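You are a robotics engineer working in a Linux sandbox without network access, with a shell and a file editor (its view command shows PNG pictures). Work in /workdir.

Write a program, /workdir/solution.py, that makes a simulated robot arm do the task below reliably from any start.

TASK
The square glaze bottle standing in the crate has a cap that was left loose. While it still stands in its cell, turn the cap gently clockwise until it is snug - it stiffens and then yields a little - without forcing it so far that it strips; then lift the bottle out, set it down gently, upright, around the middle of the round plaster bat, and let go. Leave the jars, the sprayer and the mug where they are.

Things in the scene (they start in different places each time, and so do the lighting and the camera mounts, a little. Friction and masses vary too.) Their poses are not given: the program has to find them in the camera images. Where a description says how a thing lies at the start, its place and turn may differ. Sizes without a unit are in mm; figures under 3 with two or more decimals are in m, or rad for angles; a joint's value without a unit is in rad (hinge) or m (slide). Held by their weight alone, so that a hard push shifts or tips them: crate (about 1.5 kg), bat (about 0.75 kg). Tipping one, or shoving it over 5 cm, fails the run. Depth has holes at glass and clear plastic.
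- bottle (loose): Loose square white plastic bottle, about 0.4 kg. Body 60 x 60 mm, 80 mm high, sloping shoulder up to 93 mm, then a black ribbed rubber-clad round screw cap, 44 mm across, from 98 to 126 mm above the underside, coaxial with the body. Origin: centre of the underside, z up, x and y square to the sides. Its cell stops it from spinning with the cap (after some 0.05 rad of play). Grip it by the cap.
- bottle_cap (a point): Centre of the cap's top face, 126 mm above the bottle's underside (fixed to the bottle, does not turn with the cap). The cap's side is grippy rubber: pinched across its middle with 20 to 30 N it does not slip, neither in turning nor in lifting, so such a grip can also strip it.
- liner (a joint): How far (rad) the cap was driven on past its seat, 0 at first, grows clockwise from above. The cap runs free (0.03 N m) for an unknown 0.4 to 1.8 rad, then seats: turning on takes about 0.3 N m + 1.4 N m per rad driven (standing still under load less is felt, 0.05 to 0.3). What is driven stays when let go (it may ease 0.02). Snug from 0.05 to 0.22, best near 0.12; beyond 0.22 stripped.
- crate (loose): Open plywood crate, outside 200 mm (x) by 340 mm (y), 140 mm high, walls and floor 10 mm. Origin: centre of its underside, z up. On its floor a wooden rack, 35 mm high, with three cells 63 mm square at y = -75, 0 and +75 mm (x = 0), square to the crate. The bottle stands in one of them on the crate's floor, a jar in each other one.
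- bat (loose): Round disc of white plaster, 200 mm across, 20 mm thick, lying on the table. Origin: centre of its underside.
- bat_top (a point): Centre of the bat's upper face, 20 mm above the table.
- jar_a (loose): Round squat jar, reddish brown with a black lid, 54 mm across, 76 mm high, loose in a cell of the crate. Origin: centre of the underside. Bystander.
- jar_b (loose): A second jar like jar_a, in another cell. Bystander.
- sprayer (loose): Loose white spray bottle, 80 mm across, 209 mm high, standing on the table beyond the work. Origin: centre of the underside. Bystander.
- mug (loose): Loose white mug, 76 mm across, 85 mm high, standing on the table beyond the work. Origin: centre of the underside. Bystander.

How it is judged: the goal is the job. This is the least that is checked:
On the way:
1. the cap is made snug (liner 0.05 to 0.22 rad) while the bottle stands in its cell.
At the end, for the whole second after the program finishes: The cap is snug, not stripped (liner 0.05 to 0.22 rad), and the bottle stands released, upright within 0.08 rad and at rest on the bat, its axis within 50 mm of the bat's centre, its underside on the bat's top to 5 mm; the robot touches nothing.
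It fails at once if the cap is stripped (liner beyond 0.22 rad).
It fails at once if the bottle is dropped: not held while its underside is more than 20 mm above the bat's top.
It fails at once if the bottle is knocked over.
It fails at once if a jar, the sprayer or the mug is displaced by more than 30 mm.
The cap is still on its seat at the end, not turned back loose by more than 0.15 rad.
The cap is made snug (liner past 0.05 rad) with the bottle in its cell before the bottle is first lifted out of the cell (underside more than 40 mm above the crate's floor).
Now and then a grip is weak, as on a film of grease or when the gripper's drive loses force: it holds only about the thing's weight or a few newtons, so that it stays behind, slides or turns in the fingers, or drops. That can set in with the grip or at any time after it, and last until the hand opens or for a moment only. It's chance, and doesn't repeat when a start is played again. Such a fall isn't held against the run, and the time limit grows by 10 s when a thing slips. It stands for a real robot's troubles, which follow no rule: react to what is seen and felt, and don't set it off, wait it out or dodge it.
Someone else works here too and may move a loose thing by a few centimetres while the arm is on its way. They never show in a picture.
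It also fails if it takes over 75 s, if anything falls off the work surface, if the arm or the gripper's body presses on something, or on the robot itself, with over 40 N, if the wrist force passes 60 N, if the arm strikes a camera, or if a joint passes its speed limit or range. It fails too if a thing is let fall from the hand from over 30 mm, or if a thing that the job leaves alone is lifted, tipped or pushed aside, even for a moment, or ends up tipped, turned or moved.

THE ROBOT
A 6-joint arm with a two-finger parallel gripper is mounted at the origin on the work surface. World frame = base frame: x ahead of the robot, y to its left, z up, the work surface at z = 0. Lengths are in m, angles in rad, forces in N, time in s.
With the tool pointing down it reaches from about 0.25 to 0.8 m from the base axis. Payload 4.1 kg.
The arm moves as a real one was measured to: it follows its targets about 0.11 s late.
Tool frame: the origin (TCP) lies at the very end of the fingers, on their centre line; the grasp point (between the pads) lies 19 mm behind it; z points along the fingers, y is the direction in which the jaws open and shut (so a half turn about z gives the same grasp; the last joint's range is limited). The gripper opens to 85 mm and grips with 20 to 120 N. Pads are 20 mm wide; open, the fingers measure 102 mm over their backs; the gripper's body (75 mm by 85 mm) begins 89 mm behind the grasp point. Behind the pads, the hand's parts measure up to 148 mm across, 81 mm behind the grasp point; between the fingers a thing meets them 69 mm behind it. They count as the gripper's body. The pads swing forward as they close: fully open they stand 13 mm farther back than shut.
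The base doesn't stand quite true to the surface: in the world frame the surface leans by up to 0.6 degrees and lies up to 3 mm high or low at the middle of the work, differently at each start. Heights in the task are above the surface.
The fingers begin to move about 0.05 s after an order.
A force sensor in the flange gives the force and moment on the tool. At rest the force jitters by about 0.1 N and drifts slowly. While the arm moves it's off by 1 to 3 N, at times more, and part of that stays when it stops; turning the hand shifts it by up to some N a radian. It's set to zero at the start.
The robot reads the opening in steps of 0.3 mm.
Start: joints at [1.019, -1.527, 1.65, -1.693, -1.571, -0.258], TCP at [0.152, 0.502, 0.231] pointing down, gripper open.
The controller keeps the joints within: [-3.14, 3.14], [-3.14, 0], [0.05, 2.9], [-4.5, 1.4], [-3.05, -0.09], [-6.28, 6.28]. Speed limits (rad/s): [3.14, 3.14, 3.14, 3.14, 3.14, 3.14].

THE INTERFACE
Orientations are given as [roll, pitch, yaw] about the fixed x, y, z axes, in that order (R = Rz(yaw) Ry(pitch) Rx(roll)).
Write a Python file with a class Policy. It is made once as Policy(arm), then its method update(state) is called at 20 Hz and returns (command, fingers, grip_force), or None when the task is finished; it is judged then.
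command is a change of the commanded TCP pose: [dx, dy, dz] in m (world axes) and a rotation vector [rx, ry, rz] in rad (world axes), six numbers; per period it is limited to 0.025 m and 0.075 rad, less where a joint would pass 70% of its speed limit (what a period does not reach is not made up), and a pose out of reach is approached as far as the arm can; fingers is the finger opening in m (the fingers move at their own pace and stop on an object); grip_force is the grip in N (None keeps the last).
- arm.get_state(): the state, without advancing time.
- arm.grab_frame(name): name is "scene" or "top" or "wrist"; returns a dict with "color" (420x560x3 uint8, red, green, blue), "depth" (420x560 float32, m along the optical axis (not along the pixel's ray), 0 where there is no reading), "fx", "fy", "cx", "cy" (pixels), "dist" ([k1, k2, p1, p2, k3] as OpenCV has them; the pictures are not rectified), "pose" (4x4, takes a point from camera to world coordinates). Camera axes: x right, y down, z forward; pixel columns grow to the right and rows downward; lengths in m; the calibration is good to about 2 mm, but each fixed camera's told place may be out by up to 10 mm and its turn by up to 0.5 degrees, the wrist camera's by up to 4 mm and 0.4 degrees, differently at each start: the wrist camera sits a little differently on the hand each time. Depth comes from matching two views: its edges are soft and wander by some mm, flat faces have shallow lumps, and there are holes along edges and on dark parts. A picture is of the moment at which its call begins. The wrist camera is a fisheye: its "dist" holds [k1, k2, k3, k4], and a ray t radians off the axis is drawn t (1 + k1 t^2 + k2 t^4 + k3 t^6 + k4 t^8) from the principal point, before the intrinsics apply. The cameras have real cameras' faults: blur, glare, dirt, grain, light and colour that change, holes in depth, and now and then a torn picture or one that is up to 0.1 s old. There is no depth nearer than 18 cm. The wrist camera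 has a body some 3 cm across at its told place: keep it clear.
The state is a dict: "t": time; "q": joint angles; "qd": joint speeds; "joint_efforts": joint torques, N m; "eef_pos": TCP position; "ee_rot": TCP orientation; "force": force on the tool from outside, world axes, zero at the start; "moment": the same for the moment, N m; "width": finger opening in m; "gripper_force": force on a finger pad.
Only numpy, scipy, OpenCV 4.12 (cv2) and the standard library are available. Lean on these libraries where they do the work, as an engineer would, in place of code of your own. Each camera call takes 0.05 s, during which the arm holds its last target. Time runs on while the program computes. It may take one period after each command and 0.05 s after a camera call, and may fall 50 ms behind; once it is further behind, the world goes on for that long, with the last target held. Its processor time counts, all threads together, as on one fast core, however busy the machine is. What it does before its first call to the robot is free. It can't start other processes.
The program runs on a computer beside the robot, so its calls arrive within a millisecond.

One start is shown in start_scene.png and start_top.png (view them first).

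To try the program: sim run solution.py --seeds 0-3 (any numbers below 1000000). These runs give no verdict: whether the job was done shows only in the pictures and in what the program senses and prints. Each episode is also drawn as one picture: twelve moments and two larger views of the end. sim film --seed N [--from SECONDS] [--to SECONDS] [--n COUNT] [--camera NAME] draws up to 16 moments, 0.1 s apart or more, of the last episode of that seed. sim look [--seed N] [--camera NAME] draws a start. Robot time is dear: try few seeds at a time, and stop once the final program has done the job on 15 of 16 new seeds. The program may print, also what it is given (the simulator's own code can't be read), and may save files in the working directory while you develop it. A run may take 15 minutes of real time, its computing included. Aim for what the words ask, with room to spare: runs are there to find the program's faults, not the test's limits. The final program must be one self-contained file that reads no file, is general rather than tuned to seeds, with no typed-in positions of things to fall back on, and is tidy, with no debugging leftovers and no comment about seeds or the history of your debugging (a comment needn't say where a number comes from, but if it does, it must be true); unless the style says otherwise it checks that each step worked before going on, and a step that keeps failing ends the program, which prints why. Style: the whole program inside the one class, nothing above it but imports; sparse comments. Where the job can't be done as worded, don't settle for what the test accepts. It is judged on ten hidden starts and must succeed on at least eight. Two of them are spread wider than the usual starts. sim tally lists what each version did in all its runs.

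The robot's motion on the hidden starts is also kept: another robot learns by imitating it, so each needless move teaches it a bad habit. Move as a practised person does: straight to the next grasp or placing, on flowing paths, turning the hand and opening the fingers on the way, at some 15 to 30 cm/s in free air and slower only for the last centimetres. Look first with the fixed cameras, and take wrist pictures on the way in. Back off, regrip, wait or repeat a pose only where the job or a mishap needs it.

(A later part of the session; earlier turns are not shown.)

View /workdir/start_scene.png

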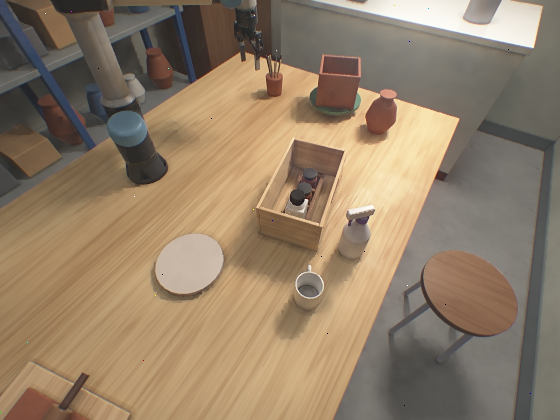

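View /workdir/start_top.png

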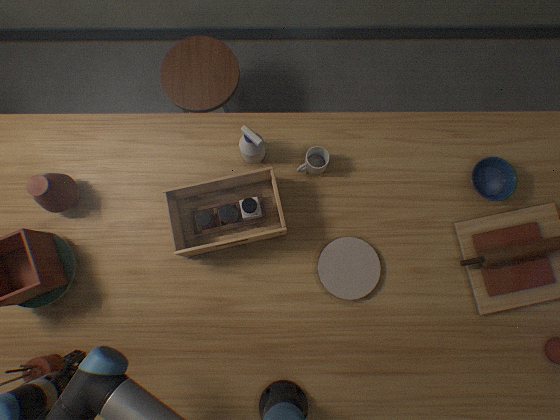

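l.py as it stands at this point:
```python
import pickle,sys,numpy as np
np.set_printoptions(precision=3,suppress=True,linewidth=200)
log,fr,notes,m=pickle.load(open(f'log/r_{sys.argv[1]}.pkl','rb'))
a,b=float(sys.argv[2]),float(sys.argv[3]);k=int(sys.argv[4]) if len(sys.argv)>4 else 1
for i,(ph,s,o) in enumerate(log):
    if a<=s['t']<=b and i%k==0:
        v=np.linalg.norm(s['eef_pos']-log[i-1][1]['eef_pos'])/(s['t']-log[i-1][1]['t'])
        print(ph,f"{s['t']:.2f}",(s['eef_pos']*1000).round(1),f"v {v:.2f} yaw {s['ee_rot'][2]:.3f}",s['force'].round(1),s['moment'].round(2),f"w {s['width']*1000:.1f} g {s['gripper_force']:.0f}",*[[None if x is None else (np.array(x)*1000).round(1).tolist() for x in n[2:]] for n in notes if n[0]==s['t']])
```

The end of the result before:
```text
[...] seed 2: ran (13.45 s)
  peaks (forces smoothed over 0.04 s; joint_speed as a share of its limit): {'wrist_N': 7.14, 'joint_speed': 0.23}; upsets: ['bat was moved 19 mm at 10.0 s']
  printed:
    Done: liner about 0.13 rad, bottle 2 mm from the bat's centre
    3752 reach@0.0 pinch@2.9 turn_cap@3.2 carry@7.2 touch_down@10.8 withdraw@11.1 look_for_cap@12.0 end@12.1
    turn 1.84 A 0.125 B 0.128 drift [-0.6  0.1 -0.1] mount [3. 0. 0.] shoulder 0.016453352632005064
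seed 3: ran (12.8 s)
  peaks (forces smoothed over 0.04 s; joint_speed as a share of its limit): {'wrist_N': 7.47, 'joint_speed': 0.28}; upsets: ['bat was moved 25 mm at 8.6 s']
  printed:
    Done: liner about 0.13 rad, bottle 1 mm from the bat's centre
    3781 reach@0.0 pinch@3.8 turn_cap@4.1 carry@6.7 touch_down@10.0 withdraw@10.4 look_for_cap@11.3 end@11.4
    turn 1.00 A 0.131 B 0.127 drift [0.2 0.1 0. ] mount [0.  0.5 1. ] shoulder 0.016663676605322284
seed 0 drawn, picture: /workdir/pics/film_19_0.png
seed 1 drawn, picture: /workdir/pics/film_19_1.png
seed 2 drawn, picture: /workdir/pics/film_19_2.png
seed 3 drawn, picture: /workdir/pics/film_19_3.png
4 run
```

```bash
cd /workdir; python3 l.py 3781 0 20
```

View /workdir/pics/film_19_3.png

```text
reach 0.00 [152.  502.5 231.2] v -0.04 yaw 1.277 [0. 0. 0.] [-0.01  0.    0.01] w 85.3 g 0
reach 0.20 [152.2 502.1 231.1] v 0.00 yaw 1.277 [-1.3  2.3  0.6] [0.35 0.15 0.01] w 85.3 g 0
reach 0.25 [153.9 497.8 231. ] v 0.09 yaw 1.278 [-1.2  1.4 -0.8] [ 0.13  0.05 -0.  ] w 85.1 g 0
reach 0.30 [156.4 491.4 231. ] v 0.14 yaw 1.277 [-0.8  0.5 -1.8] [0.01 0.02 0.01] w 85.1 g 0
reach 0.35 [159.1 484.7 231.1] v 0.14 yaw 1.277 [-0.4  0.2 -1.9] [ 0.04  0.02 -0.  ] w 85.1 g 0
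reach 0.40 [162.  477.4 231.2] v 0.16 yaw 1.277 [-0.6  0.6 -0.7] [0.07 0.03 0.01] w 85.1 g 0
reach 0.45 [165.4 468.9 231.2] v 0.18 yaw 1.277 [-1.3  0.7 -0.8] [ 0.09  0.06 -0.  ] w 85.1 g 0
reach 0.50 [169.3 459.2 231.2] v 0.21 yaw 1.277 [-1.3 -0.6 -0.6] [ 0.09  0.05 -0.  ] w 85.1 g 0
reach 0.55 [173.7 448.2 231.2] v 0.24 yaw 1.277 [ 0.1  0.5 -0.2] [0.04 0.04 0.02] w 85.1 g 0
reach 0.60 [178.4 436.3 231.3] v 0.26 yaw 1.277 [-0.7  0.9 -0.8] [0.02 0.02 0.02] w 85.1 g 0
reach 0.65 [183.3 424.  231.3] v 0.26 yaw 1.277 [-0.2 -0.1 -0.6] [0.01 0.01 0.01] w 85.1 g 0
reach 0.70 [188.2 411.5 231.3] v 0.27 yaw 1.277 [ 0.3  0.4 -0.4] [ 0.   -0.   -0.01] w 85.1 g 0
reach 0.75 [193.2 399.  231.3] v 0.27 yaw 1.277 [-0.4  0.4 -0.9] [-0.01  0.02  0.  ] w 85.1 g 0
reach 0.80 [198.1 386.4 231.4] v 0.27 yaw 1.277 [-0.   0.2 -1.4] [-0.   -0.01 -0.  ] w 85.1 g 0
reach 0.85 [203.  373.9 231.4] v 0.27 yaw 1.277 [-0.5  1.  -1.7] [-0.02  0.01  0.01] w 85.1 g 0
reach 0.90 [208.  361.3 231.4] v 0.27 yaw 1.277 [-0.1  0.9 -1.6] [-0.01  0.02 -0.  ] w 85.1 g 0
reach 0.95 [213.  348.8 231.4] v 0.27 yaw 1.277 [ 0.   0.3 -0.9] [-0.    0.    0.02] w 85.1 g 0
reach 1.00 [217.9 336.2 231.3] v 0.27 yaw 1.277 [-0.6  0.  -1.1] [-0.01  0.02 -0.  ] w 85.1 g 0
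reach 1.05 [222.9 323.6 231.3] v 0.27 yaw 1.277 [-0.3  0.6 -1.9] [-0.    0.02  0.01] w 85.1 g 0
reach 1.10 [227.8 311.1 231.3] v 0.27 yaw 1.277 [ 0.   0.3 -0.7] [ 0.    0.02 -0.  ] w 85.1 g 0
reach 1.15 [232.7 298.5 231.3] v 0.27 yaw 1.277 [-0.7 -0.1 -1.1] [-0.02  0.01 -0.01] w 85.1 g 0
reach 1.20 [237.7 286.  231.3] v 0.27 yaw 1.277 [-0.8 -0.3 -1.4] [-0.02  0.04 -0.  ] w 85.1 g 0
reach 1.25 [242.6 273.4 231.3] v 0.27 yaw 1.277 [-1.  -0.2 -0.9] [-0.02  0.02  0.01] w 85.1 g 0
reach 1.30 [247.6 260.9 231.3] v 0.27 yaw 1.277 [-0.1  0.2 -0.9] [0.01 0.01 0.  ] w 85.1 g 0
reach 1.35 [252.5 248.3 231.3] v 0.27 yaw 1.277 [-0.5 -0.6  0.1] [-0.02  0.02  0.02] w 85.1 g 0
reach 1.40 [257.5 235.8 231.3] v 0.27 yaw 1.277 [-0.2 -0.4 -1.2] [-0.01  0.01  0.  ] w 85.1 g 0
reach 1.45 [262.4 223.2 231.3] v 0.27 yaw 1.277 [ 0.3 -0.2 -0.5] [-0.01  0.01  0.01] w 85.1 g 0
reach 1.50 [267.4 210.7 231.3] v 0.27 yaw 1.277 [-1.2 -0.4 -1.1] [-0.01  0.01 -0.01] w 85.1 g 0
reach 1.55 [272.3 198.1 231.2] v 0.27 yaw 1.277 [-0.2 -0.7 -0.9] [-0.01  0.01  0.03] w 85.1 g 0
reach 1.60 [277.2 185.6 231.2] v 0.27 yaw 1.277 [-0.4 -1.2  0. ] [-0.03  0.02 -0.01] w 85.1 g 0
reach 1.65 [282.2 173.  231.2] v 0.27 yaw 1.277 [-1.1  0.2 -0.8] [-0.01  0.01 -0.01] w 85.1 g 0
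reach 1.70 [287.2 160.5 231.3] v 0.27 yaw 1.277 [-0.3 -0.1  0.1] [-0.    0.02  0.01] w 85.1 g 0
reach 1.75 [292.1 147.9 231.2] v 0.27 yaw 1.277 [ 0.1 -0.5  0.1] [-0.    0.01  0.01] w 85.1 g 0
reach 1.80 [297.  135.4 231.2] v 0.27 yaw 1.277 [-0.2 -0.6 -1. ] [-0.03  0.02 -0.01] w 85.1 g 0
reach 1.85 [301.9 122.9 231.2] v 0.27 yaw 1.277 [-0.1 -0.9 -0.5] [-0.01  0.01  0.01] w 85.1 g 0
reach 1.90 [306.9 110.3 231.2] v 0.27 yaw 1.277 [-0.5 -0.6 -1.6] [-0.01  0.    0.  ] w 85.1 g 0
reach 1.95 [311.8  97.8 231.2] v 0.27 yaw 1.277 [ 0.2 -1.7 -0.6] [-0.02  0.02 -0.  ] w 85.1 g 0
reach 2.00 [316.8  85.2 231.2] v 0.27 yaw 1.277 [-0.8 -0.1 -0.1] [-0.01  0.03  0.01] w 85.1 g 0
reach 2.05 [321.7  72.7 231.2] v 0.27 yaw 1.277 [-1.1 -0.2 -1.2] [-0.02  0.05 -0.  ] w 85.1 g 0
reach 2.10 [326.6  60.1 231.2] v 0.27 yaw 1.277 [-1.5 -0.5 -0.9] [-0.    0.03 -0.01] w 85.1 g 0
reach 2.15 [331.6  47.6 231.2] v 0.27 yaw 1.277 [-0.7 -0.  -0. ] [-0.01  0.03 -0.01] w 85.1 g 0
reach 2.20 [336.5  35.  231.2] v 0.27 yaw 1.277 [-0.9  1.  -1.1] [0.   0.04 0.01] w 85.1 g 0
reach 2.25 [341.4  22.4 231.2] v 0.27 yaw 1.277 [ 0.1 -0.2 -0.8] [-0.01  0.02 -0.  ] w 85.1 g 0
reach 2.30 [346.4   9.9 231.2] v 0.27 yaw 1.277 [ 0.3 -0.2 -1. ] [-0.    0.03  0.01] w 85.1 g 0
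reach 2.35 [351.3  -2.7 231.2] v 0.27 yaw 1.277 [ 0.1  0.8 -1. ] [-0.    0.05  0.01] w 85.1 g 0
reach 2.40 [356.2 -15.2 231.3] v 0.27 yaw 1.277 [-0.1 -0.8 -0.1] [-0.02  0.02 -0.01] w 85.1 g 0
reach 2.45 [361.2 -27.8 231.3] v 0.27 yaw 1.277 [-0.4 -0.2 -1. ] [ 0.    0.03 -0.01] w 85.1 g 0
reach 2.50 [366.1 -40.4 231.3] v 0.27 yaw 1.277 [-0.2 -0.3 -0.6] [0.   0.01 0.02] w 85.1 g 0
reach 2.55 [371.  -52.9 231.3] v 0.27 yaw 1.277 [-0.9 -0.3 -0.4] [-0.02  0.03  0.  ] w 85.1 g 0
reach 2.60 [376.  -65.5 231.3] v 0.27 yaw 1.277 [ 0.3  0.3 -1.3] [ 0.    0.01 -0.01] w 85.1 g 0 [[414.0, -173.3, 131.9]]
reach 2.70 [383.9 -86.5 231. ] v 0.22 yaw 1.276 [-0.3  1.8 -1.5] [ 0.21  0.03 -0.01] w 85.1 g 0 [[414.9, -173.1, 131.8]]
reach 2.80 [ 389.3 -105.7  228.7] v 0.20 yaw 1.277 [-1.6  1.  -0.8] [0.27 0.18 0.01] w 85.1 g 0 [[415.0, -173.8, 131.9]]
reach 2.90 [ 396.7 -126.7  225.7] v 0.22 yaw 1.277 [-1.2  1.5 -0.1] [ 0.23  0.13 -0.02] w 85.1 g 0 [[414.9, -173.8, 131.8]]
reach 3.00 [ 404.7 -147.   217.6] v 0.23 yaw 1.277 [-1.3 -0.1  0.5] [ 0.04  0.07 -0.  ] w 85.1 g 0 [[415.1, -173.5, 131.7]]
reach 3.10 [ 410.5 -162.   203.1] v 0.22 yaw 1.277 [-1.1 -1.4  0.8] [-0.07  0.02 -0.01] w 85.1 g 0 [[415.6, -173.3, 131.5]]
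reach 3.20 [ 413.5 -169.8  186.3] v 0.19 yaw 1.277 [ 0.  -0.4  1.8] [-0.03  0.05  0.02] w 85.1 g 0 [[415.9, -173.8, 131.4]]
reach 3.30 [ 414.7 -172.9  165.1] v 0.21 yaw 1.277 [-0.2 -0.9 -0.2] [-0.01  0.06 -0.  ] w 85.1 g 0 [[415.9, -173.3, 131.6]]
reach 3.40 [ 415.1 -173.5  145.5] v 0.20 yaw 1.277 [-1.1 -1.1 -0.2] [0.02 0.07 0.  ] w 85.1 g 0
reach 3.45 [ 415.6 -173.7  136.8] v 0.18 yaw 1.277 [-0.  -0.4 -0.6] [-0.04 -0.03 -0.01] w 79.2 g 0
reach 3.50 [ 415.6 -173.6  127.7] v 0.18 yaw 1.277 [-0.1 -1.2 -2.1] [-0.02  0.   -0.  ] w 71.7 g 0
reach 3.55 [ 415.5 -173.4  120.4] v 0.15 yaw 1.277 [-1.2  0.8 -1. ] [0.02 0.02 0.  ] w 66.3 g 0
reach 3.60 [ 415.6 -173.4  114.7] v 0.11 yaw 1.277 [-0.4 -0.2 -1.1] [ 0.01  0.01 -0.02] w 66.0 g 0
reach 3.65 [ 415.6 -173.4  110.4] v 0.09 yaw 1.277 [-0.4 -1.1 -0.4] [-0.01  0.03  0.  ] w 66.0 g 0
reach 3.70 [ 415.6 -173.3  107.2] v 0.06 yaw 1.277 [-0.6 -0.5 -1.4] [-0.    0.01 -0.  ] w 66.0 g 0
pinch 3.75 [ 415.6 -173.4  105.2] v 0.04 yaw 1.277 [-0.   0.8 -0.8] [-0.  0. -0.] w 66.0 g 0
pinch 3.80 [ 415.6 -173.4  104.2] v 0.02 yaw 1.277 [ 0.   0.  -0.8] [ 0.    0.03 -0.01] w 66.0 g 0
pinch 3.85 [ 415.6 -173.4  103.8] v 0.01 yaw 1.277 [-0.6 -0.1 -0.6] [-0.    0.02  0.02] w 66.0 g 0
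pinch 3.90 [ 415.7 -173.4  103.6] v 0.00 yaw 1.277 [-0.3 -0.  -0.5] [0.   0.01 0.02] w 60.1 g 0
pinch 3.95 [ 415.7 -173.4  103.6] v 0.00 yaw 1.277 [-0.   0.1 -0.8] [-0.01  0.    0.01] w 52.7 g 0
pinch 4.00 [ 415.7 -173.4  103.6] v 0.00 yaw 1.277 [-0.3  0.3 -0.5] [ 0.   -0.01 -0.  ] w 45.0 g 0
pinch 4.05 [ 415.9 -173.5  103.8] v 0.01 yaw 1.277 [-1.7  1.4  4.6] [0.45 0.35 0.01] w 41.9 g 28
turn_cap 4.10 [ 415.9 -173.5  103.8] v 0.00 yaw 1.277 [-1.4  1.1  4.2] [0.31 0.19 0.01] w 41.9 g 28
turn_cap 4.15 [ 415.9 -173.5  103.8] v 0.00 yaw 1.277 [-1.   0.8  4. ] [0.31 0.2  0.03] w 41.9 g 28
turn_cap 4.20 [ 415.9 -173.5  103.8] v 0.00 yaw 1.272 [-0.6  1.   4.3] [0.28 0.2  0.05] w 41.9 g 28
turn_cap 4.25 [ 415.9 -173.5  103.8] v 0.00 yaw 1.261 [-0.7  0.9  4.1] [0.28 0.19 0.05] w 41.9 g 28
turn_cap 4.30 [ 415.9 -173.5  103.8] v 0.00 yaw 1.242 [-0.6  0.6  4.4] [0.28 0.2  0.02] w 41.9 g 28
turn_cap 4.35 [ 415.9 -173.5  103.8] v 0.00 yaw 1.216 [-1.3 -0.1  3.8] [0.28 0.21 0.03] w 41.9 g 28
turn_cap 4.40 [ 415.9 -173.5  103.8] v 0.00 yaw 1.188 [-0.9  0.1  4.6] [0.28 0.21 0.04] w 41.9 g 28
turn_cap 4.45 [ 415.9 -173.5  103.8] v 0.00 yaw 1.159 [-1.   0.4  4.8] [0.29 0.21 0.05] w 41.9 g 28
turn_cap 4.50 [ 415.9 -173.5  103.8] v 0.00 yaw 1.130 [-1.   0.1  4.4] [0.28 0.22 0.04] w 41.9 g 28
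turn_cap 4.55 [ 415.9 -173.5  103.8] v 0.00 yaw 1.100 [-0.4  0.5  4.2] [0.28 0.24 0.03] w 41.9 g 28
turn_cap 4.60 [ 415.9 -173.5  103.8] v 0.00 yaw 1.070 [-0.1  0.2  4.8] [0.29 0.21 0.02] w 41.9 g 28
turn_cap 4.65 [ 415.9 -173.5  103.8] v 0.00 yaw 1.040 [-1.   1.   3.9] [0.29 0.25 0.04] w 41.9 g 28
turn_cap 4.70 [ 415.9 -173.5  103.8] v 0.00 yaw 1.010 [-0.8  0.4  4.7] [0.3  0.25 0.02] w 41.9 g 28
turn_cap 4.75 [ 415.9 -173.4  103.8] v 0.00 yaw 0.980 [-0.1  0.1  3.8] [0.27 0.23 0.03] w 41.9 g 28
turn_cap 4.80 [ 415.9 -173.4  103.8] v 0.00 yaw 0.950 [-0.5  0.7  3.7] [0.29 0.23 0.05] w 41.9 g 28
turn_cap 4.85 [ 415.9 -173.4  103.8] v 0.00 yaw 0.920 [-0.7  0.5  3.7] [0.29 0.23 0.03] w 41.9 g 28
turn_cap 4.90 [ 415.9 -173.4  103.8] v 0.00 yaw 0.890 [-1.1  0.2  3.6] [0.3  0.25 0.05] w 41.9 g 28
turn_cap 4.95 [ 415.9 -173.4  103.8] v 0.00 yaw 0.860 [-1.4 -0.1  3.8] [0.28 0.25 0.02] w 41.9 g 28
turn_cap 5.00 [ 415.9 -173.4  103.8] v 0.00 yaw 0.830 [-0.6 -0.3  3.3] [0.28 0.24 0.03] w 41.9 g 28
turn_cap 5.05 [ 415.9 -173.4  103.8] v 0.00 yaw 0.800 [ 0.4 -0.3  3.8] [0.29 0.22 0.02] w 41.9 g 28
turn_cap 5.10 [ 415.9 -173.4  103.8] v 0.00 yaw 0.770 [-0.1 -0.7  4.2] [0.31 0.24 0.04] w 41.9 g 28
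turn_cap 5.15 [ 415.9 -173.4  103.8] v 0.00 yaw 0.740 [-0.4 -0.3  3.7] [0.3  0.24 0.03] w 41.9 g 28
turn_cap 5.20 [ 415.9 -173.4  103.8] v 0.00 yaw 0.710 [-0.7 -0.1  3.8] [0.31 0.23 0.03] w 41.9 g 28
turn_cap 5.25 [ 415.9 -173.4  103.8] v 0.00 yaw 0.680 [-0.5 -0.3  4.1] [0.3  0.24 0.03] w 41.9 g 28
turn_cap 5.30 [ 415.9 -173.4  103.8] v 0.00 yaw 0.650 [-0.2 -0.3  4. ] [0.31 0.21 0.03] w 41.9 g 28
turn_cap 5.35 [ 415.9 -173.4  103.8] v 0.00 yaw 0.620 [ 0.1 -0.5  3.7] [0.3  0.22 0.03] w 41.9 g 28
turn_cap 5.40 [ 415.9 -173.4  103.8] v 0.00 yaw 0.590 [-0.2 -0.6  4.3] [0.3  0.21 0.01] w 41.9 g 28
turn_cap 5.45 [ 415.9 -173.4  103.8] v 0.00 yaw 0.560 [ 0.5 -0.8  4.6] [0.31 0.2  0.02] w 41.9 g 28
turn_cap 5.50 [ 415.9 -173.4  103.8] v 0.00 yaw 0.530 [-0.4 -0.9  3.4] [0.3  0.21 0.02] w 41.9 g 28
turn_cap 5.55 [ 415.9 -173.4  103.8] v 0.00 yaw 0.500 [ 0.3 -0.7  3.8] [0.31 0.19 0.03] w 41.9 g 28
turn_cap 5.60 [ 415.9 -173.3  103.8] v 0.00 yaw 0.470 [ 0.1 -0.9  3.7] [0.31 0.22 0.03] w 41.9 g 28
turn_cap 5.65 [ 415.9 -173.4  103.8] v 0.00 yaw 0.440 [ 0.4 -0.9  3.7] [0.15 0.16 0.04] w 41.9 g 28
turn_cap 5.70 [ 415.9 -173.4  103.8] v 0.00 yaw 0.410 [ 2.4 -1.4  3.4] [-0.1  -0.6   0.19] w 41.9 g 28
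turn_cap 5.75 [ 416.  -173.4  103.9] v 0.00 yaw 0.381 [ 2.1 -1.4  3.1] [ 0.07 -0.42  0.34] w 41.9 g 28
turn_cap 5.80 [ 416.  -173.4  103.9] v 0.00 yaw 0.360 [ 2.1 -1.8  2.5] [ 0.1  -0.41  0.36] w 41.9 g 28
turn_cap 5.85 [ 416.  -173.4  103.9] v 0.00 yaw 0.346 [ 1.5 -1.5  2.4] [ 0.1  -0.36  0.38] w 41.9 g 28
turn_cap 5.90 [ 416.  -173.4  103.8] v 0.00 yaw 0.336 [ 1.  -1.2  2.5] [ 0.1  -0.3   0.39] w 41.9 g 28
turn_cap 5.95 [ 416.1 -173.4  103.8] v 0.00 yaw 0.328 [ 1.5 -1.5  2.7] [ 0.13 -0.3   0.39] w 41.9 g 28
turn_cap 6.00 [ 416.1 -173.4  103.8] v 0.00 yaw 0.321 [ 0.8 -1.1  3.1] [ 0.14 -0.27  0.43] w 41.9 g 28
turn_cap 6.05 [ 416.1 -173.4  103.8] v 0.00 yaw 0.313 [ 0.9 -0.8  3.9] [ 0.17 -0.25  0.43] w 41.9 g 28
turn_cap 6.10 [ 416.1 -173.4  103.8] v 0.00 yaw 0.306 [ 1.3 -0.9  3.7] [ 0.16 -0.25  0.45] w 41.9 g 28
turn_cap 6.15 [ 416.1 -173.4  103.8] v 0.00 yaw 0.299 [ 0.9 -0.6  4. ] [ 0.19 -0.2   0.44] w 41.9 g 28
turn_cap 6.20 [ 416.1 -173.4  103.8] v 0.00 yaw 0.292 [ 1.1 -1.3  4.3] [ 0.18 -0.21  0.45] w 41.9 g 28
turn_cap 6.25 [ 416.1 -173.4  103.8] v 0.00 yaw 0.285 [ 0.9 -1.6  4.5] [ 0.17 -0.21  0.45] w 41.9 g 28
turn_cap 6.30 [ 416.1 -173.4  103.8] v 0.00 yaw 0.278 [ 1.4 -1.8  4.6] [ 0.17 -0.23  0.47] w 41.9 g 28
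turn_cap 6.35 [ 416.1 -173.4  103.8] v 0.00 yaw 0.271 [ 1.  -0.8  3.6] [ 0.17 -0.2   0.47] w 41.9 g 28
turn_cap 6.40 [ 416.1 -173.4  103.8] v 0.00 yaw 0.264 [ 1.1 -1.   3.8] [ 0.16 -0.19  0.49] w 41.9 g 28
turn_cap 6.45 [ 416.1 -173.4  103.8] v 0.00 yaw 0.260 [ 0.7 -1.4  4.4] [ 0.16 -0.2   0.49] w 41.9 g 28
turn_cap 6.50 [ 416.1 -173.4  103.8] v 0.00 yaw 0.259 [ 1.  -1.   4.3] [ 0.16 -0.21  0.46] w 41.9 g 28
turn_cap 6.55 [ 416.1 -173.4  103.8] v 0.00 yaw 0.263 [ 0.7 -1.1  4.1] [ 0.19 -0.21  0.29] w 41.9 g 28
turn_cap 6.60 [ 416.1 -173.4  103.8] v 0.00 yaw 0.274 [ 1.5 -0.8  4.6] [ 0.21 -0.29  0.03] w 41.9 g 28
carry 6.65 [ 416.1 -173.4  103.8] v 0.00 yaw 0.286 [ 1.3 -0.5  4.4] [ 0.23 -0.28 -0.05] w 41.9 g 28
carry 6.75 [ 416.  -173.3  104. ] v 0.00 yaw 0.308 [ 1.7 -1.1 -0.2] [ 0.14 -0.29 -0.04] w 41.9 g 28
carry 6.80 [ 415.6 -173.   105.5] v 0.03 yaw 0.313 [ 0.3 -1.5 -6.8] [ 0.03 -0.2   0.01] w 41.9 g 29
carry 6.85 [ 415.5 -173.   109.2] v 0.07 yaw 0.315 [ 0.2 -1.4 -6.3] [ 0.02 -0.17  0.02] w 41.9 g 29
carry 6.90 [ 415.6 -173.   113.9] v 0.10 yaw 0.315 [ 0.7 -1.3 -6.3] [ 0.01 -0.13 -0.  ] w 41.9 g 29
carry 6.95 [ 415.6 -173.   119.9] v 0.12 yaw 0.316 [ 0.4 -1.5 -6.6] [-0.01 -0.09 -0.01] w 41.9 g 29 [0.0, [545.0, 235.0, 20.0]]
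carry 7.05 [ 415.8 -173.2  133.1] v 0.13 yaw 0.316 [ 1.4 -1.7 -8.7] [-0.06 -0.17 -0.01] w 41.9 g 29
carry 7.10 [ 415.3 -172.8  143. ] v 0.20 yaw 0.316 [ 0.4 -1.4 -8.5] [ 0.04  0.05 -0.02] w 41.9 g 29
carry 7.15 [ 415.7 -173.1  157.4] v 0.29 yaw 0.316 [ 1.6 -1.6 -6. ] [-0.18 -0.03 -0.01] w 41.9 g 29
carry 7.20 [ 416.1 -173.1  171.7] v 0.29 yaw 0.316 [ 0.8 -2.3 -4.4] [-0.14 -0.04 -0.01] w 41.9 g 29
carry 7.25 [ 416.4 -172.3  185.5] v 0.28 yaw 0.316 [-0.1 -2.3 -4.4] [-0.14  0.06 -0.02] w 41.9 g 29
carry 7.30 [ 416.9 -170.6  199. ] v 0.27 yaw 0.316 [-0.3 -2.1 -5.8] [-0.17  0.07 -0.  ] w 41.9 g 29
carry 7.35 [ 417.9 -167.5  212. ] v 0.27 yaw 0.316 [-0.4 -2.6 -4.9] [-0.21  0.08 -0.02] w 41.9 g 29
carry 7.40 [ 419.4 -163.   224.5] v 0.27 yaw 0.316 [-0.1 -2.5 -4.9] [-0.22  0.08 -0.01] w 41.9 g 29
carry 7.45 [ 421.4 -156.7  236. ] v 0.27 yaw 0.315 [-0.6 -2.4 -3.7] [-0.23  0.1  -0.01] w 41.9 g 29
carry 7.50 [ 424.  -148.6  246.2] v 0.26 yaw 0.315 [ 1.2 -2.7 -3.5] [-0.21  0.07 -0.02] w 41.9 g 29
carry 7.55 [ 427.1 -139.   254.7] v 0.26 yaw 0.315 [ 0.2 -3.3 -4.8] [-0.18  0.07 -0.02] w 41.9 g 29
carry 7.60 [ 430.5 -128.1  261.3] v 0.26 yaw 0.315 [-0.3 -2.6 -3.3] [-0.12  0.05 -0.02] w 41.9 g 29
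carry 7.65 [ 434.2 -116.3  266.2] v 0.27 yaw 0.316 [ 0.5 -2.5 -3.1] [-0.08  0.04 -0.01] w 41.9 g 29
carry 7.70 [ 438.1 -104.   269.4] v 0.27 yaw 0.316 [-0.1 -2.7 -3.8] [-0.06  0.03 -0.02] w 41.9 g 29
carry 7.75 [442.1 -91.3 271.2] v 0.27 yaw 0.316 [-0.1 -1.4 -4.4] [-0.03  0.03 -0.01] w 41.9 g 29
carry 7.80 [446.1 -78.6 272.1] v 0.27 yaw 0.316 [ 0.1 -3.7 -4.2] [-0.04  0.01 -0.02] w 41.9 g 29
carry 7.85 [450.1 -65.7 272.5] v 0.27 yaw 0.316 [-0.3 -3.  -3.7] [-0.04  0.01 -0.01] w 41.9 g 29
carry 7.90 [454.1 -52.8 272.6] v 0.27 yaw 0.316 [-0.5 -2.5 -3.6] [-0.01  0.01 -0.02] w 41.9 g 29
carry 7.95 [458.2 -40.  272.6] v 0.27 yaw 0.316 [-0.1 -1.6 -4.2] [-0.03 -0.   -0.01] w 41.9 g 29
carry 8.00 [462.2 -27.1 272.7] v 0.27 yaw 0.316 [-0.2 -2.2 -4.8] [-0.03  0.02 -0.02] w 41.9 g 29
carry 8.05 [466.3 -14.3 272.7] v 0.27 yaw 0.316 [ 0.4 -2.5 -4.6] [-0.04  0.   -0.01] w 41.9 g 29
carry 8.10 [470.4  -1.4 272.7] v 0.27 yaw 0.316 [ 0.5 -2.  -4.7] [-0.03 -0.   -0.02] w 41.9 g 29
carry 8.15 [474.4  11.5 272.7] v 0.27 yaw 0.316 [ 0.6 -1.7 -4.7] [-0.03  0.02 -0.01] w 41.9 g 29
carry 8.20 [478.5  24.3 272.7] v 0.27 yaw 0.316 [-0.6 -2.3 -5. ] [-0.03  0.01 -0.02] w 41.9 g 29
carry 8.25 [482.6  37.2 272.7] v 0.27 yaw 0.316 [-0.1 -1.3 -4.9] [-0.04  0.02 -0.03] w 41.9 g 29
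carry 8.30 [486.6  50.  272.7] v 0.27 yaw 0.316 [-0.6 -1.9 -3.4] [-0.03 -0.02 -0.03] w 41.9 g 29
carry 8.35 [490.7  62.9 272.7] v 0.27 yaw 0.316 [ 0.9 -1.7 -4.4] [-0.02  0.01 -0.01] w 41.9 g 29
carry 8.40 [494.8  75.8 272.7] v 0.27 yaw 0.316 [-0.1 -3.5 -4.1] [-0.03 -0.01 -0.02] w 41.9 g 29
carry 8.45 [498.9  88.6 272.7] v 0.27 yaw 0.316 [-0.2 -2.1 -4.8] [-0.02  0.01 -0.02] w 41.9 g 29
carry 8.50 [502.9 101.5 272.7] v 0.27 yaw 0.316 [ 0.3 -1.9 -4.7] [-0.02  0.01 -0.01] w 41.9 g 29
carry 8.55 [507.  114.3 272.7] v 0.27 yaw 0.316 [ 0.4 -1.9 -5.1] [-0.03  0.   -0.02] w 41.9 g 29
carry 8.60 [511.1 127.2 272.7] v 0.27 yaw 0.316 [ 0.4 -1.6 -4.4] [-0.04  0.01 -0.03] w 41.9 g 29 [0.2, [545.0, 235.0, 20.0]]
carry 8.70 [517.8 148.9 272. ] v 0.23 yaw 0.317 [-0.5 -4.1 -3.4] [-0.47  0.1  -0.02] w 41.9 g 29 [0.0, [545.0, 235.0, 17.5]]
carry 8.80 [524.3 170.  267.6] v 0.23 yaw 0.316 [ 1.1 -4.3 -3.7] [-0.48 -0.29 -0.01] w 41.9 g 29 [0.0, [530.0, 260.0, 17.4]]
carry 8.90 [525.8 193.3 260.8] v 0.24 yaw 0.316 [ 0.1 -4.  -3.8] [-0.36 -0.   -0.  ] w 41.9 g 29 [0.0, [530.0, 260.0, 17.5]]
carry 9.00 [525.7 215.9 250.9] v 0.25 yaw 0.316 [ 0.2 -3.3 -2.9] [-0.2   0.2  -0.02] w 41.9 g 29 [0.3, [530.0, 260.0, 17.5]]
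carry 9.10 [526.5 234.8 235.3] v 0.25 yaw 0.317 [ 0.3 -1.9 -2.4] [-0.07  0.24 -0.02] w 41.9 g 29 [0.3, [530.0, 260.0, 17.5]]
carry 9.20 [528.  248.1 214.7] v 0.25 yaw 0.317 [-1.1 -1.6 -2.8] [-0.    0.3  -0.01] w 41.9 g 29 [0.4, [530.0, 260.0, 17.6]]
carry 9.30 [529.1 255.6 191.2] v 0.25 yaw 0.316 [-1.3 -1.3 -2.5] [-0.    0.36 -0.01] w 41.9 g 29 [0.3, [530.0, 260.0, 17.6]]
carry 9.40 [529.6 258.7 166.9] v 0.25 yaw 0.316 [-1.5 -0.8 -5.1] [ 0.15  0.45 -0.02] w 41.9 g 29 [0.7, [535.0, 255.0, 17.6]]
carry 9.50 [532.4 256.9 148.8] v 0.18 yaw 0.316 [ 0.8 -2.7 -4.6] [-0.11  0.07 -0.01] w 41.9 g 29
carry 9.55 [533.5 256.  142.6] v 0.13 yaw 0.316 [ 0.7 -2.  -4.5] [-0.03 -0.16 -0.02] w 41.9 g 29
carry 9.60 [534.1 255.5 137.2] v 0.11 yaw 0.316 [ 0.1 -1.8 -4.6] [-0.06 -0.03 -0.02] w 41.9 g 29
carry 9.65 [534.3 255.2 132.9] v 0.09 yaw 0.316 [ 0.2 -1.9 -5.5] [-0.05 -0.02 -0.01] w 41.9 g 29
carry 9.70 [534.5 255.  129.8] v 0.06 yaw 0.316 [-0.2 -2.  -4.2] [-0.04 -0.02 -0.02] w 41.9 g 29
carry 9.75 [534.6 255.  127.3] v 0.05 yaw 0.316 [ 0.7 -1.8 -4.3] [-0.02 -0.01 -0.  ] w 41.9 g 29
carry 9.80 [534.7 255.  125.3] v 0.04 yaw 0.316 [ 0.3 -1.4 -4.4] [-0.01 -0.02 -0.01] w 41.9 g 29
carry 9.85 [534.7 255.  123.7] v 0.03 yaw 0.316 [ 0.1 -1.5 -4.7] [-0.02  0.   -0.  ] w 41.9 g 29
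carry 9.90 [534.7 254.9 122.3] v 0.03 yaw 0.316 [ 0.1 -1.8 -4. ] [-0.03 -0.01 -0.  ] w 41.9 g 29
carry 9.95 [534.7 254.9 121.2] v 0.02 yaw 0.316 [ 0.5 -1.5 -3.5] [-0.03 -0.02  0.  ] w 41.9 g 29
touch_down 10.00 [534.7 254.9 120.3] v 0.02 yaw 0.316 [ 0.3 -1.4 -4.2] [-0.02 -0.02 -0.  ] w 41.9 g 29
touch_down 10.05 [534.7 254.9 119.6] v 0.01 yaw 0.316 [ 0.1 -1.  -4.5] [-0.02  0.   -0.01] w 41.9 g 29
touch_down 10.10 [534.7 254.9 119.1] v 0.01 yaw 0.316 [ 0.8 -0.9 -4.5] [-0.03 -0.02 -0.01] w 41.9 g 29
touch_down 10.15 [534.8 254.9 118.5] v 0.01 yaw 0.316 [ 0.3 -1.6 -4.1] [-0.02 -0.01 -0.01] w 41.9 g 29
touch_down 10.20 [534.8 254.9 117.9] v 0.01 yaw 0.316 [ 0.1 -1.8 -4.1] [-0.02 -0.01 -0.02] w 41.9 g 29
touch_down 10.25 [534.8 254.9 117.3] v 0.01 yaw 0.316 [ 0.1 -2.2 -4.7] [-0.02 -0.01 -0.01] w 41.9 g 29
touch_down 10.30 [534.8 254.9 116.7] v 0.01 yaw 0.316 [ 0.  -2.2 -4.3] [-0.03 -0.   -0.02] w 41.9 g 29
touch_down 10.35 [534.8 254.9 116.3] v 0.01 yaw 0.316 [-1.8 -3.   2.4] [-0.29  0.47 -0.01] w 41.9 g 30
withdraw 10.40 [535.  255.  116.1] v 0.01 yaw 0.316 [-3.  -2.9  6.7] [-0.36  0.87  0.  ] w 41.9 g 30
withdraw 10.45 [535.1 255.  116.2] v 0.00 yaw 0.316 [-2.6 -2.5  4.3] [-0.27  0.67  0.01] w 41.9 g 30
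withdraw 10.50 [535. 255. 116.] v 0.00 yaw 0.316 [-0.4 -1.6 -0.2] [-0.02  0.01 -0.01] w 47.8 g 0
withdraw 10.55 [535. 255. 116.] v 0.00 yaw 0.316 [-0.3 -1.5 -0.7] [-0.    0.02 -0.01] w 55.3 g 0
withdraw 10.60 [535. 255. 116.] v 0.00 yaw 0.316 [-0.2 -1.3 -0.5] [-0.02  0.02 -0.  ] w 62.7 g 0
withdraw 10.65 [535. 255. 116.] v 0.00 yaw 0.316 [-0.5 -1.3 -1.2] [-0.    0.02 -0.02] w 70.2 g 0
withdraw 10.70 [534.9 255.  116.5] v 0.01 yaw 0.316 [ 0.1 -1.8 -1.3] [-0.02  0.02 -0.01] w 77.9 g 0
withdraw 10.75 [534.9 255.  118.1] v 0.03 yaw 0.316 [ 0.7 -1.7 -2.1] [-0.02 -0.   -0.02] w 84.3 g 0
withdraw 10.80 [534.8 255.  121. ] v 0.06 yaw 0.316 [-0.  -1.4 -1.6] [-0.03  0.02 -0.02] w 85.1 g 0
withdraw 10.85 [534.8 255.  125.4] v 0.09 yaw 0.316 [ 0.7 -1.  -2. ] [-0.02  0.   -0.  ] w 85.1 g 0
withdraw 10.90 [534.8 255.  131.2] v 0.12 yaw 0.316 [-0.1 -1.7 -2.1] [-0.    0.02 -0.03] w 85.1 g 0
withdraw 10.95 [534.9 255.  138.5] v 0.15 yaw 0.316 [ 0.2 -1.2 -2.9] [-0.03  0.02 -0.02] w 85.1 g 0
withdraw 11.00 [535.  255.  146.7] v 0.16 yaw 0.316 [ 0.8 -2.1 -1.4] [-0.03  0.   -0.02] w 85.1 g 0
withdraw 11.05 [535.1 255.  155. ] v 0.17 yaw 0.316 [-0.3 -1.2 -0.5] [-0.02  0.02 -0.  ] w 85.1 g 0
withdraw 11.10 [535.2 255.  162.7] v 0.15 yaw 0.316 [ 0.5 -1.5 -1.1] [-0.03  0.01 -0.01] w 85.1 g 0
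withdraw 11.15 [535.2 255.1 169.6] v 0.14 yaw 0.316 [ 0.5 -2.5 -1.2] [-0.03  0.02 -0.01] w 85.1 g 0
withdraw 11.20 [535.2 255.  175.5] v 0.12 yaw 0.316 [ 0.6 -1.1 -0.8] [-0.03  0.02 -0.01] w 85.1 g 0
withdraw 11.25 [535.2 255.  180.5] v 0.10 yaw 0.316 [-0.3 -0.8 -1.3] [-0.02  0.02 -0.03] w 85.1 g 0
withdraw 11.30 [535.2 255.  184.4] v 0.08 yaw 0.316 [ 0.2 -2.2 -1.6] [-0.05  0.02 -0.01] w 85.1 g 0
look_for_cap 11.35 [535.2 255.  187.2] v 0.06 yaw 0.316 [-0.1 -0.8 -0.9] [-0.02  0.02 -0.  ] w 85.1 g 0 [[534.9, 254.2, 143.9]]
end 11.45 [535.1 255.  189.6] v 0.02 yaw 0.316 [-0.3 -0.8 -1.4] [-0.03  0.03 -0.01] w 85.1 g 0 [[534.7, 254.5, 143.9]]
```

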